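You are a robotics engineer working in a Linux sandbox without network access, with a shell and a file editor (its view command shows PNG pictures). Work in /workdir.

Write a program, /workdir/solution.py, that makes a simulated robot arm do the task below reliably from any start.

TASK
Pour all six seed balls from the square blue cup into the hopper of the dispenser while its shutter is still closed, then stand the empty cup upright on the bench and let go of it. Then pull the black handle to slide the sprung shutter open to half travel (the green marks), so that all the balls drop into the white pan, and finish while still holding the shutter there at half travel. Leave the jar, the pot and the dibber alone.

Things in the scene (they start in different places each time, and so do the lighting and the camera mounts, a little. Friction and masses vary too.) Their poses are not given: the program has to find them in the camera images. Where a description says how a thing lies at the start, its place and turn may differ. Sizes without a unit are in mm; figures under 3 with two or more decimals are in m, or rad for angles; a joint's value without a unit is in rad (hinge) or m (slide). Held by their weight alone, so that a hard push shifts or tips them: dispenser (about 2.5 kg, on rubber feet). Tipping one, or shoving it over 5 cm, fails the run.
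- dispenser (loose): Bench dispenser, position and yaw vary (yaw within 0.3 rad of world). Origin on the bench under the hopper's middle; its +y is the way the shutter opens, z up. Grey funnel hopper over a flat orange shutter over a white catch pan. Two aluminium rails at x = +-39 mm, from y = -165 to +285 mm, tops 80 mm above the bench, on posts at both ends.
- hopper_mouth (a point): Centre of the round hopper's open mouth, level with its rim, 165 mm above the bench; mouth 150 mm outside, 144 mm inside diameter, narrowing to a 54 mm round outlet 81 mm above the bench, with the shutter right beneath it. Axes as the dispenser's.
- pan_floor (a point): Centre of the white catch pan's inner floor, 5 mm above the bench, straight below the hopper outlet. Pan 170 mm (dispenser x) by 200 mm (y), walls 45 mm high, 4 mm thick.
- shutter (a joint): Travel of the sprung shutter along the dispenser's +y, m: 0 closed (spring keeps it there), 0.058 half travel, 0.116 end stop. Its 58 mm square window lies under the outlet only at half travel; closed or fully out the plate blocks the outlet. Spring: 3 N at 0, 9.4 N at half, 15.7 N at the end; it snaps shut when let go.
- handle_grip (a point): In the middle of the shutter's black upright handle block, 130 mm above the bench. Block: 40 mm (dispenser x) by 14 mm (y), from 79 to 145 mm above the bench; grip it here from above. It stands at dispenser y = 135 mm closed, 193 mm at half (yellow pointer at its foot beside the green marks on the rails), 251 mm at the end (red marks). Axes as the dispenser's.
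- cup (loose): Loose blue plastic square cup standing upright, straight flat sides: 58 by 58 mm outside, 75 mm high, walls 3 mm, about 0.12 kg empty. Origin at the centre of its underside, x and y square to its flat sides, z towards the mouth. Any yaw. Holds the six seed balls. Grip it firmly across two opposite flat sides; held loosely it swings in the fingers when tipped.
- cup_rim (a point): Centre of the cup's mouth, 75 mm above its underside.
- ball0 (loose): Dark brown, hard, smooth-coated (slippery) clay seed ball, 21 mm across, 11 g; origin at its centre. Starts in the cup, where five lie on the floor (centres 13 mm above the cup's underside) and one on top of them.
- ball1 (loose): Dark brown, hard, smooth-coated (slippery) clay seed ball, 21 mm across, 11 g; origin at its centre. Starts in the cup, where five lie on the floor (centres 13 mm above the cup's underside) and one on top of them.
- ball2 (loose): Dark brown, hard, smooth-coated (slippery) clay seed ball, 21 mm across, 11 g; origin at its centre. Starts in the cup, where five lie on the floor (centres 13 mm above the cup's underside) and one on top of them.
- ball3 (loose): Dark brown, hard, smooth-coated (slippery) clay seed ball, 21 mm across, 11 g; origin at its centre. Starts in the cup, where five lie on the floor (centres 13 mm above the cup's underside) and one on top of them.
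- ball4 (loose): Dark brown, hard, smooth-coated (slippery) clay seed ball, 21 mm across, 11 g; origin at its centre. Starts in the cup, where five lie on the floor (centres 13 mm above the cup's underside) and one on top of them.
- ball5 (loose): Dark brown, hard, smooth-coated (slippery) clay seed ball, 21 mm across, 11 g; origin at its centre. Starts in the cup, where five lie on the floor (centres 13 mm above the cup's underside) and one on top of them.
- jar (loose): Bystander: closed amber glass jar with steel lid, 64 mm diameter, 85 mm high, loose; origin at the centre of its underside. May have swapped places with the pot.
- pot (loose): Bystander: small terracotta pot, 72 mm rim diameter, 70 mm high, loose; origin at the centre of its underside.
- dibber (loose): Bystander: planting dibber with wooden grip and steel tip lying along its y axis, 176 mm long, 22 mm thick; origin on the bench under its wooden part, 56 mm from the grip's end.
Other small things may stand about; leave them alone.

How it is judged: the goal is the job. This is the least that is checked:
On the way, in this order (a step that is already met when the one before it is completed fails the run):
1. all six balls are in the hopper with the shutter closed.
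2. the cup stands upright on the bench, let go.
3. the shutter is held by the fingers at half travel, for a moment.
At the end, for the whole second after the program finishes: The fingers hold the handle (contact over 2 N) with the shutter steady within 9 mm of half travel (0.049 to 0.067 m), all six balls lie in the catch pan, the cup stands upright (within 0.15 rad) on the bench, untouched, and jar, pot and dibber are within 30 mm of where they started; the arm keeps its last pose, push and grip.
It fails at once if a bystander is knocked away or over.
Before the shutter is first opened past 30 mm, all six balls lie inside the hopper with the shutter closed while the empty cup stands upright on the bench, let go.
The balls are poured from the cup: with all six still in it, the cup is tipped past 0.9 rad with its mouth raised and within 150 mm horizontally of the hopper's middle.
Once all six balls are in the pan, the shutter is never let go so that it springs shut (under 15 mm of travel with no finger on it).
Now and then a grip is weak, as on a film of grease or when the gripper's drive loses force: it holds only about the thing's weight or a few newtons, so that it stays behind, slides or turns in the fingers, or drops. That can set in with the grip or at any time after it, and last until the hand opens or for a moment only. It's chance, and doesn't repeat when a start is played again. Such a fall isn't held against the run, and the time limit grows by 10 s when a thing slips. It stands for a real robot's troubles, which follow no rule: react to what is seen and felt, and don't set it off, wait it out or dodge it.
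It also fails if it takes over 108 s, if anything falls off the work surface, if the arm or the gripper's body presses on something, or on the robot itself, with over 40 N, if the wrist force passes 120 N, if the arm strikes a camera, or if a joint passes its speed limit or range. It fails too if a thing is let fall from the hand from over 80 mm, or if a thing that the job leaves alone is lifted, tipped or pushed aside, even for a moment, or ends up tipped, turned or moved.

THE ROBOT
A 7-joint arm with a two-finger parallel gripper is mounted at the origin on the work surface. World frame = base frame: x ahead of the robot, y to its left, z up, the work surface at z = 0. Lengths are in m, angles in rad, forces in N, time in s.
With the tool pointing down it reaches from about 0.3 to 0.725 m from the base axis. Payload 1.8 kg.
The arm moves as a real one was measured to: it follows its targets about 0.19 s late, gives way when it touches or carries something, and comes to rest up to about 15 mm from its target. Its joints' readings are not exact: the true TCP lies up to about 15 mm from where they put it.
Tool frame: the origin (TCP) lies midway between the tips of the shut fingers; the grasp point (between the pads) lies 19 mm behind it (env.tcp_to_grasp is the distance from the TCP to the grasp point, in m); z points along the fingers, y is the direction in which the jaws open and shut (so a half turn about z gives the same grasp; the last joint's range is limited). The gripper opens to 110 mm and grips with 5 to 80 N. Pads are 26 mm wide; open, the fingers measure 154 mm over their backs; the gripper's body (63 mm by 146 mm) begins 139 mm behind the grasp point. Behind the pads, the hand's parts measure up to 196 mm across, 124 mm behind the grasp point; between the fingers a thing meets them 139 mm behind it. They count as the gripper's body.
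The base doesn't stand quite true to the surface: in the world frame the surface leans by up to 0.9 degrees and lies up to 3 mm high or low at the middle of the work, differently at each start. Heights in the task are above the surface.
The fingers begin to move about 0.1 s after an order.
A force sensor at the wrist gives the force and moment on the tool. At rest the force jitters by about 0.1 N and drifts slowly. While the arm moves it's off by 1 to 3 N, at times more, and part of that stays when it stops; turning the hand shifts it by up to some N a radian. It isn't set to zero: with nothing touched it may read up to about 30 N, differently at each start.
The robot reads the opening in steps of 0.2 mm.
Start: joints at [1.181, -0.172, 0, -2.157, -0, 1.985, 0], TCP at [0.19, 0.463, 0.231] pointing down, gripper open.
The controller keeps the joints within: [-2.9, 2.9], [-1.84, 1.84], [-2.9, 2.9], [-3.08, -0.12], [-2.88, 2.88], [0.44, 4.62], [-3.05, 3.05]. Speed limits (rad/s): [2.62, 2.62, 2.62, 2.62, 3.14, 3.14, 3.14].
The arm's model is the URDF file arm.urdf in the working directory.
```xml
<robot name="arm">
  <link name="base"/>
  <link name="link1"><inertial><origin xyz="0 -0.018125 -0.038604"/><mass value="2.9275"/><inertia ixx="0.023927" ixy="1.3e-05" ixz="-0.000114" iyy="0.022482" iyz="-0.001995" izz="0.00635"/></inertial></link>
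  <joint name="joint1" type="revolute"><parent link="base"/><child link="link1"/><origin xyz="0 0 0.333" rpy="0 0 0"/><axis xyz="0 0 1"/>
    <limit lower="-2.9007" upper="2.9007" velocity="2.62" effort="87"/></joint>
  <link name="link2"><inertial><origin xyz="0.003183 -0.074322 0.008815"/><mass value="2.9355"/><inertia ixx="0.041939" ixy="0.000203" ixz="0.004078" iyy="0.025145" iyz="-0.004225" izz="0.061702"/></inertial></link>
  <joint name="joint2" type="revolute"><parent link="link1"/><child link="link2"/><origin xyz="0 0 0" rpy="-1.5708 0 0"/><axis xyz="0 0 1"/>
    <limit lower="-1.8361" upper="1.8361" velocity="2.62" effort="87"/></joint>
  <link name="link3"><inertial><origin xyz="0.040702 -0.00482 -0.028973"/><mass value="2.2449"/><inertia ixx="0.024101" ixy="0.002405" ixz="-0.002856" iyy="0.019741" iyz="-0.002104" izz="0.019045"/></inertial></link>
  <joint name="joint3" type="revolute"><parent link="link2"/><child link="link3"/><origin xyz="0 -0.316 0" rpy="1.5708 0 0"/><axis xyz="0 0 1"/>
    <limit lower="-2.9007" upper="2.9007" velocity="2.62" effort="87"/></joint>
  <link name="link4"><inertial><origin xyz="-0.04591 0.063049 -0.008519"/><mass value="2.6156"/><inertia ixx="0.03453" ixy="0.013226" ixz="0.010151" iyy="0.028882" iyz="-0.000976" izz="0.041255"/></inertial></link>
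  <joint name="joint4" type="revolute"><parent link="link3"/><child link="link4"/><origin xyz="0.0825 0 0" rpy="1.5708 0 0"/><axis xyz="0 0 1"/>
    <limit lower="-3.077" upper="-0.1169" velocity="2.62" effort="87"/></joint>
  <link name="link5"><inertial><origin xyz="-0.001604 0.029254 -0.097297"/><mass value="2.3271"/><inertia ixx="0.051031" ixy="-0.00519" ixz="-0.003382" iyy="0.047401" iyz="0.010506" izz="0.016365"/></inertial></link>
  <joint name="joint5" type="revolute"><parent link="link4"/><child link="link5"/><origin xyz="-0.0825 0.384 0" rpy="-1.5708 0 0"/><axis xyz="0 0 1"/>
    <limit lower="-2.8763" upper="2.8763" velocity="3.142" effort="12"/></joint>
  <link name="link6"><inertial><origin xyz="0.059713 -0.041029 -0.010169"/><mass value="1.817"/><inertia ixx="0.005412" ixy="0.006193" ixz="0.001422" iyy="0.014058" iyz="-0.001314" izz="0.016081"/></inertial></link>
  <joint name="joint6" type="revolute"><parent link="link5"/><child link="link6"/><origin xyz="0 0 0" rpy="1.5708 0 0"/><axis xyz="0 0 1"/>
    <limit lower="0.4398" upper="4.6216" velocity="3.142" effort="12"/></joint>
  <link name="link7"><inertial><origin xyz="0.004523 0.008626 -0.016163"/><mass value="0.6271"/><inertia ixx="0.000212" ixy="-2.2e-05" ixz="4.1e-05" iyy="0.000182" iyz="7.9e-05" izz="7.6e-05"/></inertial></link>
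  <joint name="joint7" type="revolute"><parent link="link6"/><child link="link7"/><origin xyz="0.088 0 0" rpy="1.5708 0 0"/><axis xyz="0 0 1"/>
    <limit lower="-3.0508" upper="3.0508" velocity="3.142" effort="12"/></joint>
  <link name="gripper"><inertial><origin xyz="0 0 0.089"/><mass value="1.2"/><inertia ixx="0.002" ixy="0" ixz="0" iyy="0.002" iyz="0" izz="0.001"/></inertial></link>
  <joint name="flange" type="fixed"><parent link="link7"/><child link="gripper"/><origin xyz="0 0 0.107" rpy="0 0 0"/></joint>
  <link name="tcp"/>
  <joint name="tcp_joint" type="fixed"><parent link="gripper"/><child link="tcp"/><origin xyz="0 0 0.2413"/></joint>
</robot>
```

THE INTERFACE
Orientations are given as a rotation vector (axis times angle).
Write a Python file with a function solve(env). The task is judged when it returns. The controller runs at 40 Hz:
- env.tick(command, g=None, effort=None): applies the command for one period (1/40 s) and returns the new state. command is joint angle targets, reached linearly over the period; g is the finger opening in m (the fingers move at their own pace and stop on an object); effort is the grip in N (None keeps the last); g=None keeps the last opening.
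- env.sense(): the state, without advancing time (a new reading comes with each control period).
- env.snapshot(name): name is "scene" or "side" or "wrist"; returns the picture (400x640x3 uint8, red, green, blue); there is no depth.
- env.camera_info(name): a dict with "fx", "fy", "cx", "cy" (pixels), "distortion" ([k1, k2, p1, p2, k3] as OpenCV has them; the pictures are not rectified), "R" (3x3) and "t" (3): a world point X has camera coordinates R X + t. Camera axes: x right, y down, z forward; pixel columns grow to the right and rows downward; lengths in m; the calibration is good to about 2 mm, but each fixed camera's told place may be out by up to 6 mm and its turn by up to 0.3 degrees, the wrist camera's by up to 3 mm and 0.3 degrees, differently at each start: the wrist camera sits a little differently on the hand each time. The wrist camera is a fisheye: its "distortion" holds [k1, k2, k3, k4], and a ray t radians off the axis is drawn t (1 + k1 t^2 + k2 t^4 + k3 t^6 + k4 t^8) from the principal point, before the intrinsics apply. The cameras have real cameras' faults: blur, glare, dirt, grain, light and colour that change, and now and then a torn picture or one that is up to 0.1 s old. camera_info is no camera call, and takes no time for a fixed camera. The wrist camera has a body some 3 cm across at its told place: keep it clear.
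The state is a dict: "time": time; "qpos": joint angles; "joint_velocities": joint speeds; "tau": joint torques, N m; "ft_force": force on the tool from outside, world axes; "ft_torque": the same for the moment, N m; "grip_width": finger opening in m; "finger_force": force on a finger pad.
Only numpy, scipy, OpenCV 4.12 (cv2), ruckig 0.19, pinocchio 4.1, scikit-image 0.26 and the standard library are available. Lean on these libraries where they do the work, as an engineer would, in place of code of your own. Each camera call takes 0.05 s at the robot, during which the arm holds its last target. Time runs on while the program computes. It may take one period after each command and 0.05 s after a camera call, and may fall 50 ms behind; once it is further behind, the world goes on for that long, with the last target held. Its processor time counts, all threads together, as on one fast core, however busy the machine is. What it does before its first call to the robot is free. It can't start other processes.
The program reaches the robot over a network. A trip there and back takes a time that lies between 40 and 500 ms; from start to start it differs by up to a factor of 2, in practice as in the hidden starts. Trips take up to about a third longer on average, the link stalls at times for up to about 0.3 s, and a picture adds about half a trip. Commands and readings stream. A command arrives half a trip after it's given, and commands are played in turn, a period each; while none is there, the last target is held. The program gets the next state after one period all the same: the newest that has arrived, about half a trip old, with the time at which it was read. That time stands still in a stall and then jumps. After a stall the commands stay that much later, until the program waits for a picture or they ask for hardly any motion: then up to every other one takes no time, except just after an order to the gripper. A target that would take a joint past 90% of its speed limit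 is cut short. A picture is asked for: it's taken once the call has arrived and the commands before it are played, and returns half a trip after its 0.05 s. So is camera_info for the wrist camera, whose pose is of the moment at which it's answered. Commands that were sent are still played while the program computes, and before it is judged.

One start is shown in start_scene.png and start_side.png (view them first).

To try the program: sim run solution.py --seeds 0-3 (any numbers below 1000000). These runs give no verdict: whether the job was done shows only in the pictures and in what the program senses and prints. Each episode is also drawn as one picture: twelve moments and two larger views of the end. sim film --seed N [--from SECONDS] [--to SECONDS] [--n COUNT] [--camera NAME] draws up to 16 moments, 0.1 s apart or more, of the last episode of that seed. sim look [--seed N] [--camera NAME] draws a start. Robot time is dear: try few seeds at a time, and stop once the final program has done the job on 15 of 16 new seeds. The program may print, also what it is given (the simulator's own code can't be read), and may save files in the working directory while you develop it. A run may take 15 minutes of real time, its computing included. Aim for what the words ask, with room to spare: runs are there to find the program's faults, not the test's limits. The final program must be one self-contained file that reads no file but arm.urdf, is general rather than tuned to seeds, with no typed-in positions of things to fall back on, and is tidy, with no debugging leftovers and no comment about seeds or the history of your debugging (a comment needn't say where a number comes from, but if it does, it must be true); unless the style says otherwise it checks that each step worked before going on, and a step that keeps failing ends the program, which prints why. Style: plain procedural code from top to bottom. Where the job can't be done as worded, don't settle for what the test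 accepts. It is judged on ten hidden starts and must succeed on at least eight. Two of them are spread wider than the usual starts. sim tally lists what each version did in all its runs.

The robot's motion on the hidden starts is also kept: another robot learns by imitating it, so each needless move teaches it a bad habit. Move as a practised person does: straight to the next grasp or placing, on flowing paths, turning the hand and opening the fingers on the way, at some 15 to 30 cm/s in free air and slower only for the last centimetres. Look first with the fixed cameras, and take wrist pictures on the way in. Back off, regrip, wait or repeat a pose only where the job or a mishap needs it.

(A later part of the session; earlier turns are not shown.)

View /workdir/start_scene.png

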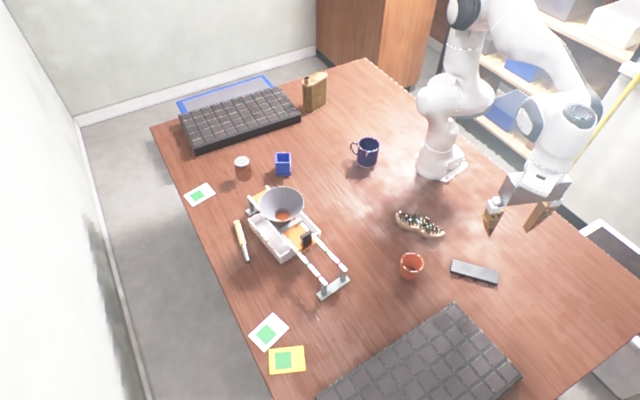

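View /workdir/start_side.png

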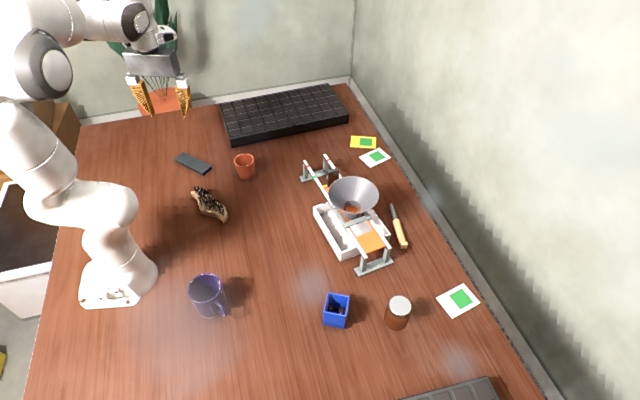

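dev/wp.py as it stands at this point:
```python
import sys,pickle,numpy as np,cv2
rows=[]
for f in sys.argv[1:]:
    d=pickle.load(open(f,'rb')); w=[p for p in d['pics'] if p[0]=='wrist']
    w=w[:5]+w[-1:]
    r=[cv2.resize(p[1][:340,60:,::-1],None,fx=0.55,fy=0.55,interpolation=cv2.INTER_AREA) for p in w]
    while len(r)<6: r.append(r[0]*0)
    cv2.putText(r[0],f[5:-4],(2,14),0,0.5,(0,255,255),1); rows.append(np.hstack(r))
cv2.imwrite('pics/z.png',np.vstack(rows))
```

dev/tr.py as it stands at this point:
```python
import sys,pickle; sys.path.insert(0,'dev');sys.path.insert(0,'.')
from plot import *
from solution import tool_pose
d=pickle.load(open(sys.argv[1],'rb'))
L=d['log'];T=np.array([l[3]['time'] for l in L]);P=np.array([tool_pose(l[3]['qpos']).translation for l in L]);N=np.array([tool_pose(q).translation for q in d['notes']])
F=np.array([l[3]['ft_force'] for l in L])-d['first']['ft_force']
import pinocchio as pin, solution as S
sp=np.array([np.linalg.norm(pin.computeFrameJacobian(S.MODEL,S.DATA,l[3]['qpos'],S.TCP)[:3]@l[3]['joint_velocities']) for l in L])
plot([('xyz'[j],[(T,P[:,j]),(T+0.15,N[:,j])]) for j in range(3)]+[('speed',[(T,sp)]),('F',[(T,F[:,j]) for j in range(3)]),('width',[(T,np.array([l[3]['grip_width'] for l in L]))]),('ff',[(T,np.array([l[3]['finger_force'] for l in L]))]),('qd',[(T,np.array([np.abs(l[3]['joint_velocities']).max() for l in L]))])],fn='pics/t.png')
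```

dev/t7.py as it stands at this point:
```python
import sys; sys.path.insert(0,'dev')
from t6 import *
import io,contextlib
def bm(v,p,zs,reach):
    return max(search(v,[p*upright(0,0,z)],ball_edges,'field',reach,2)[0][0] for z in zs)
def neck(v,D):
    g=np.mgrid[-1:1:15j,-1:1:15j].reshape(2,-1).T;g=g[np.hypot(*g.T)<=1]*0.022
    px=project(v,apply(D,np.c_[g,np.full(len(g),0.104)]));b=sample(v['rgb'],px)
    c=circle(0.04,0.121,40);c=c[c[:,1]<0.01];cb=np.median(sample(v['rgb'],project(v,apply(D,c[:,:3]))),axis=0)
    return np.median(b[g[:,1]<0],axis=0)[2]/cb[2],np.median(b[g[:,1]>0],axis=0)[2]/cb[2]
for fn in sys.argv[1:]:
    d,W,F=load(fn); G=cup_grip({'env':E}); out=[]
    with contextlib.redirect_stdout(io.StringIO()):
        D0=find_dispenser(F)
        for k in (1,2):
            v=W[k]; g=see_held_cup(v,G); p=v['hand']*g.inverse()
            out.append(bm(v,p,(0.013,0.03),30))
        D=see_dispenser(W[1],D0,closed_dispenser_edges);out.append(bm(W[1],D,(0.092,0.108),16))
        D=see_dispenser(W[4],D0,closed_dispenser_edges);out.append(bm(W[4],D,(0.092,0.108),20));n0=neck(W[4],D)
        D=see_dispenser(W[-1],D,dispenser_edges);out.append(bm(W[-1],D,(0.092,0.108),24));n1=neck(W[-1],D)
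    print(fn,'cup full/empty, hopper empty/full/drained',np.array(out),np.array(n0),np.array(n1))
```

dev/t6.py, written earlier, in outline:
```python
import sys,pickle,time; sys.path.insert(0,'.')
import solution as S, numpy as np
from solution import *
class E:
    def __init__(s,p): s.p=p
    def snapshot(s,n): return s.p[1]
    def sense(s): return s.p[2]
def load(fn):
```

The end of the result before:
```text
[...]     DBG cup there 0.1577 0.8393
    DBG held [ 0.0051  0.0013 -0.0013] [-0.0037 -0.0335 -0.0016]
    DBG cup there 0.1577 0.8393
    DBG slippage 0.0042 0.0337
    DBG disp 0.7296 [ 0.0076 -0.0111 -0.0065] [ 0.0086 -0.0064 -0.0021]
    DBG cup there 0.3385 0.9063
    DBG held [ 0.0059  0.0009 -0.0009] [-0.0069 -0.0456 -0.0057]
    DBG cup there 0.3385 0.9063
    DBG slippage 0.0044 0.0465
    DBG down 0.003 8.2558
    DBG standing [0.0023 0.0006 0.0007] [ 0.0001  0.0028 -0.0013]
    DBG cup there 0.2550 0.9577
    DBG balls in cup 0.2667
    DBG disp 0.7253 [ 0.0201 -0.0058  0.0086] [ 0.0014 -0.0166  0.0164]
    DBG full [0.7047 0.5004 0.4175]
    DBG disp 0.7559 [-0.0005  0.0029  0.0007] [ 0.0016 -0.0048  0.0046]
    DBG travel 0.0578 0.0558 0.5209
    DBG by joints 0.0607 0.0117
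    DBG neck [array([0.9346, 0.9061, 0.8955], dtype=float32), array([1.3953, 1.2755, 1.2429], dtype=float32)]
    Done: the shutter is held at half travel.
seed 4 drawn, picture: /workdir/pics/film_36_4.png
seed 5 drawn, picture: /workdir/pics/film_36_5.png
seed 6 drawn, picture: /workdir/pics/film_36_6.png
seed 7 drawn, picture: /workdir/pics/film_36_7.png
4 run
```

```bash
cd /workdir; python dev/wp.py data/b_?.pkl; python dev/tr.py data/b_6.pkl; python dev/t7.py data/b_?.pkl
```

View /workdir/pics/z.png

View /workdir/pics/t.png

```text
data/b_4.pkl cup full/empty, hopper empty/full/drained [0.542 0.263 0.332 0.571 0.25 ] [0.386 0.136] [1.017 2.635]
data/b_5.pkl cup full/empty, hopper empty/full/drained [0.588 0.339 0.439 0.55  0.361] [0.226 0.285] [0.979 3.561]
data/b_6.pkl cup full/empty, hopper empty/full/drained [0.347 0.186 0.28  0.398 0.233] [0.444 0.553] [0.809 1.586]
data/b_7.pkl cup full/empty, hopper empty/full/drained [0.597 0.28  0.359 0.559 0.289] [0.354 0.264] [1.074 1.517]
```

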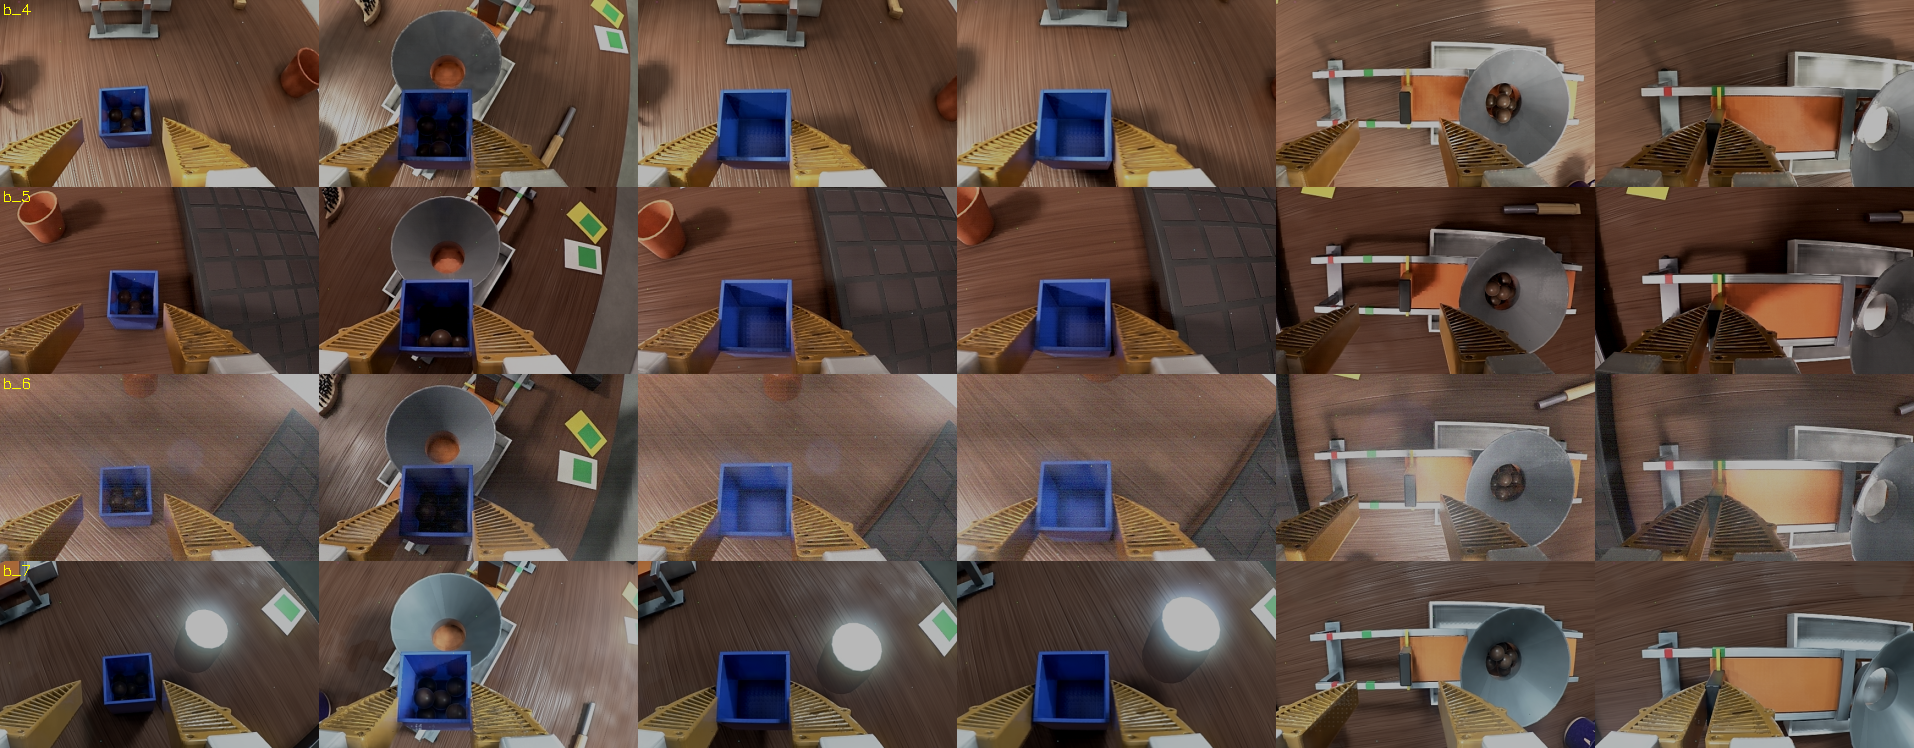

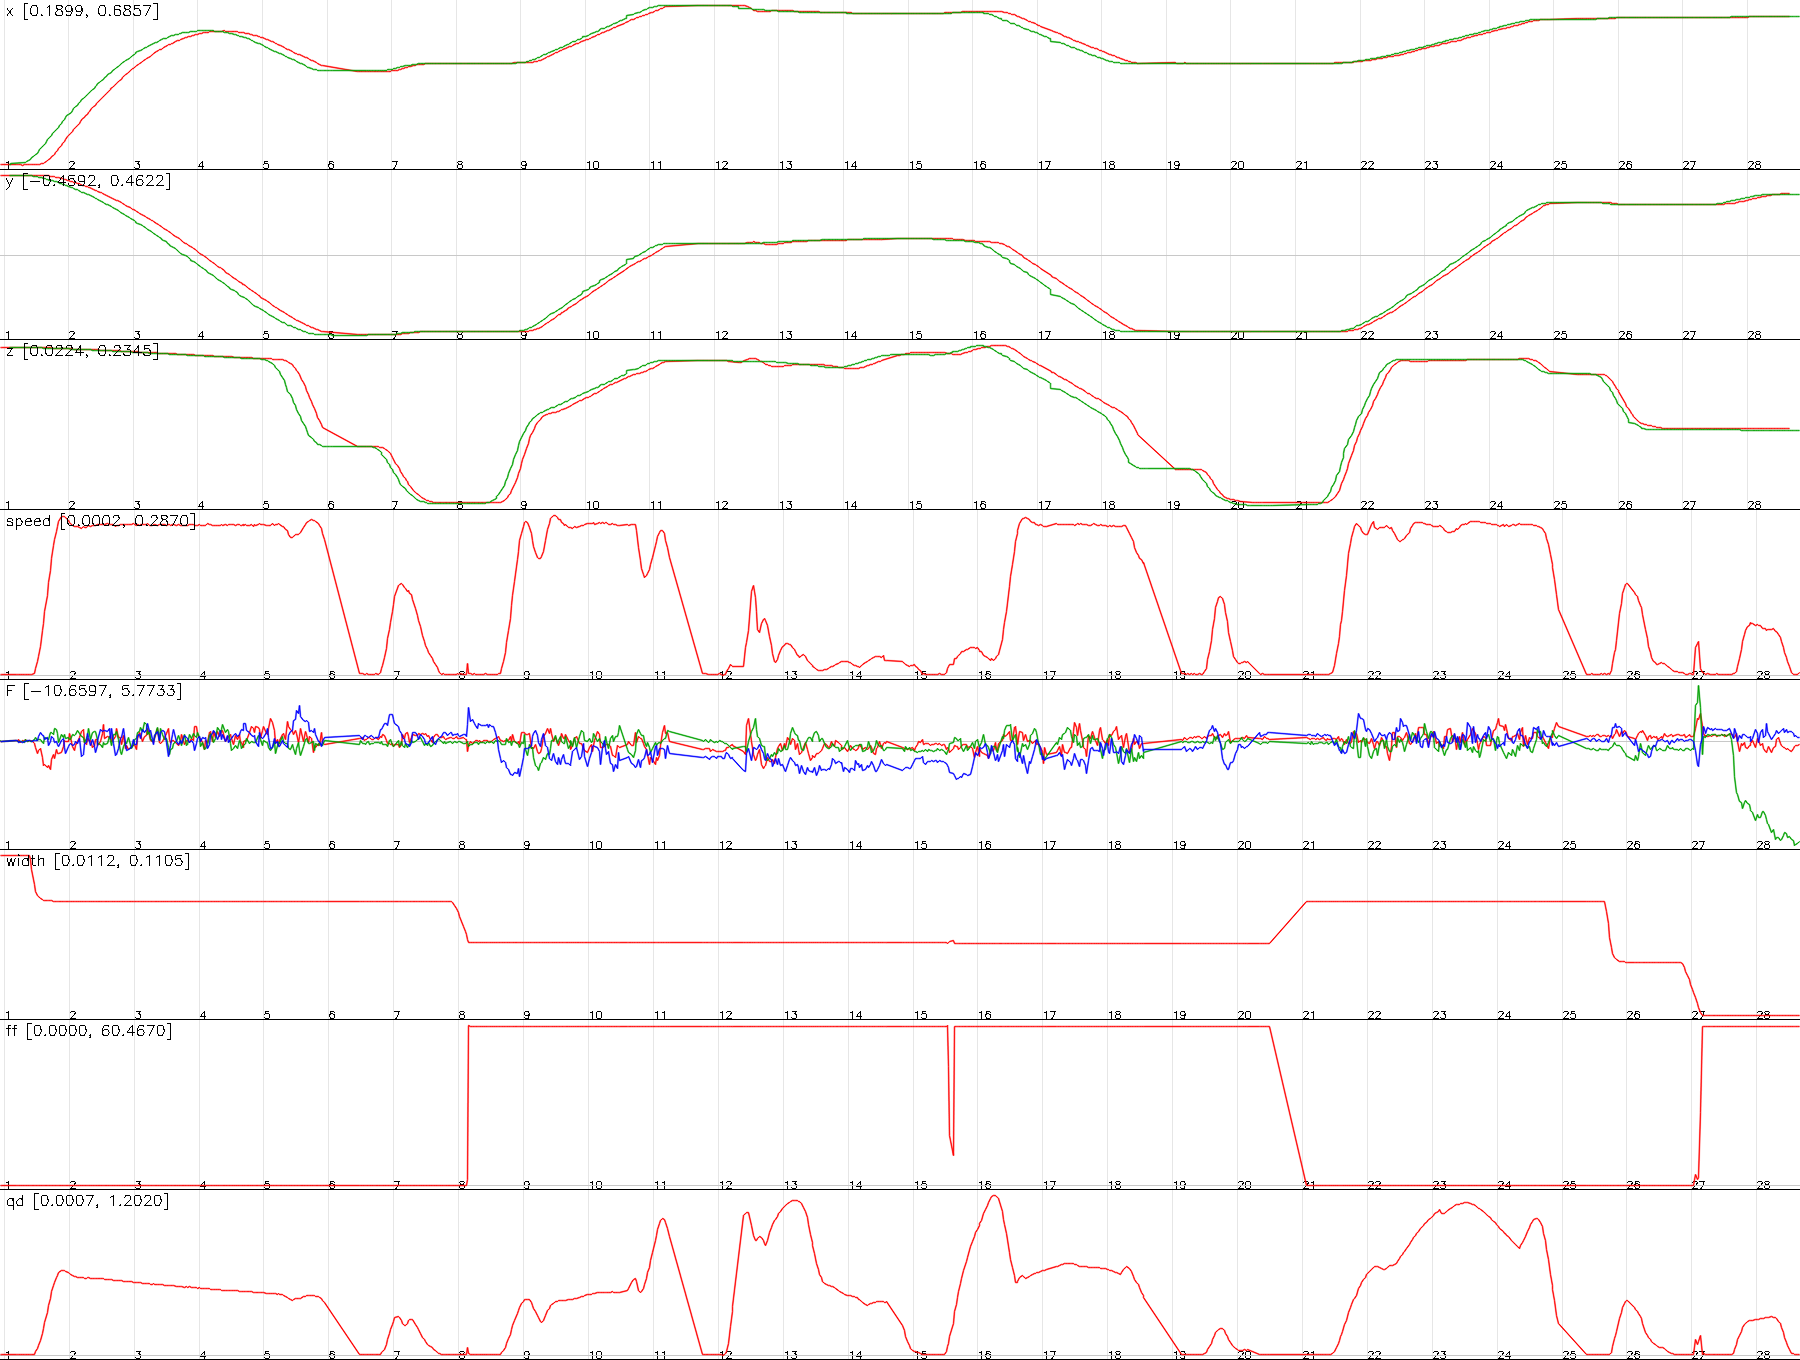

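```bash
cd /workdir; cat > dev/t8.py <<'E'
import sys; sys.path.insert(0,'dev')
from t6 import *
import io,contextlib
def test(view,cup):
    mouth = np.zeros(view["blue"].shape, np.uint8)
    corners = project(view, apply(cup, CUP_CORNERS[4:] * (0.85, 0.85, 1)))
    cv2.fillConvexPoly(mouth, np.round(corners).astype(np.int32), 1)
    size = round(0.2 * np.linalg.norm(corners[0] - corners[1]))
    patches = cv2.blur(view["blue"], (size, size))[cv2.erode(mouth, np.ones((size, size))) > 0]
    _,px,n=image_edges(view,cup,cup_outline(cup.actInv(view['eye'])))
    out=np.median(sample(view['blue'],px+10*n))
    hi=np.percentile(patches,90)
    return np.array([patches.min(),hi,out,(patches.min()-out)/(hi-out)])
tiles=[]
for fn in sys.argv[1:]:
    d,W,F=load(fn); G=cup_grip({'env':E}); out=[]
    with contextlib.redirect_stdout(io.StringIO()):
        c=find_cup(F);D=find_dispenser(F)
        hues=[]
        for p in (c,upright(0.207,-0.15,0)):
            for v in F:
                g=np.mgrid[-1:1:4j,-1:1:4j,0:1:5j].reshape(3,-1).T*(0.02,0.02,0.06)+(0,0,0.01)
                r,gg,b=np.median(sample(v['rgb'],project(v,apply(p,g))),axis=0); hues.append((gg-r)/(b-r))
        spot=choose_side({'env':E},c,find_obstacles(F,D,c))[0]
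        spot=see_standing_cup(W[0],spot); out.append(test(W[0],spot))
        v=W[1];p=v['hand']*see_held_cup(v,G).inverse();out.append(test(v,p))
        p=see_standing_cup(W[3],spot);out.append(test(W[3],p))
        Dp=see_dispenser(W[1],D,closed_dispenser_edges);e=neck_colour(W[1],Dp,0)
        Dp=see_dispenser(W[4],D,closed_dispenser_edges);f=neck_colour(W[4],Dp,0)
    print(fn,*out,np.array(hues),e,f)
E
python dev/t8.py data/a_?.pkl data/b_?.pkl
```

```text
data/a_0.pkl [-0.118  0.445 -0.228  0.163] [-0.139  0.419 -0.178  0.066] [ 0.269  0.489 -0.202  0.682] [ 0.249  0.013 -0.27  -1.633] [1.162 0.741 0.49 ] [0.633 0.415 0.318]
data/a_1.pkl [-0.069  0.669 -0.151  0.101] [-0.187  0.7   -0.151 -0.041] [ 0.434  0.695 -0.164  0.696] [ 0.256  0.024 -0.42  -2.563] [1.271 0.65  0.355] [0.575 0.389 0.289]
data/a_2.pkl [-0.007  0.242 -0.177  0.406] [-0.211  0.317 -0.264  0.091] [ 0.167  0.374 -0.118  0.58 ] [ 0.231 -0.053  0.701  0.75 ] [1.273 0.672 0.409] [0.538 0.432 0.409]
data/a_3.pkl [-0.249  0.65  -0.238 -0.012] [-0.283  0.567 -0.231 -0.066] [ 0.3    0.721 -0.243  0.563] [ 0.227 -0.261 -0.572 -2.189] [1.218 0.598 0.202] [0.466 0.264 0.139]
data/b_4.pkl [-0.24   0.63  -0.24   0.001] [-0.147  0.617 -0.238  0.106] [ 0.414  0.782 -0.238  0.64 ] [ 0.125 -0.166 -0.657  3.616] [2.188 1.059 0.547] [0.891 0.659 0.498]
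data/b_5.pkl [-0.279  0.637 -0.306  0.028] [-0.288  0.68  -0.385  0.091] [ 0.379  0.728 -0.285  0.656] [ 0.272 -0.014 -0.646 -2.463] [1.063 0.5   0.294] [0.652 0.432 0.315]
data/b_6.pkl [-0.086  0.344 -0.144  0.119] [-0.039  0.424 -0.131  0.165] [ 0.238  0.484 -0.087  0.568] [ 0.207  0.064 -1.327 -0.622] [1.828 0.913 0.499] [0.874 0.698 0.603]
data/b_7.pkl [ 0.02   0.736 -0.179  0.217] [ 0.004  0.628 -0.136  0.184] [ 0.573  0.833 -0.17   0.741] [ 0.243  0.064 -0.163 -0.533] [1.719 0.805 0.485] [0.705 0.502 0.418]
```

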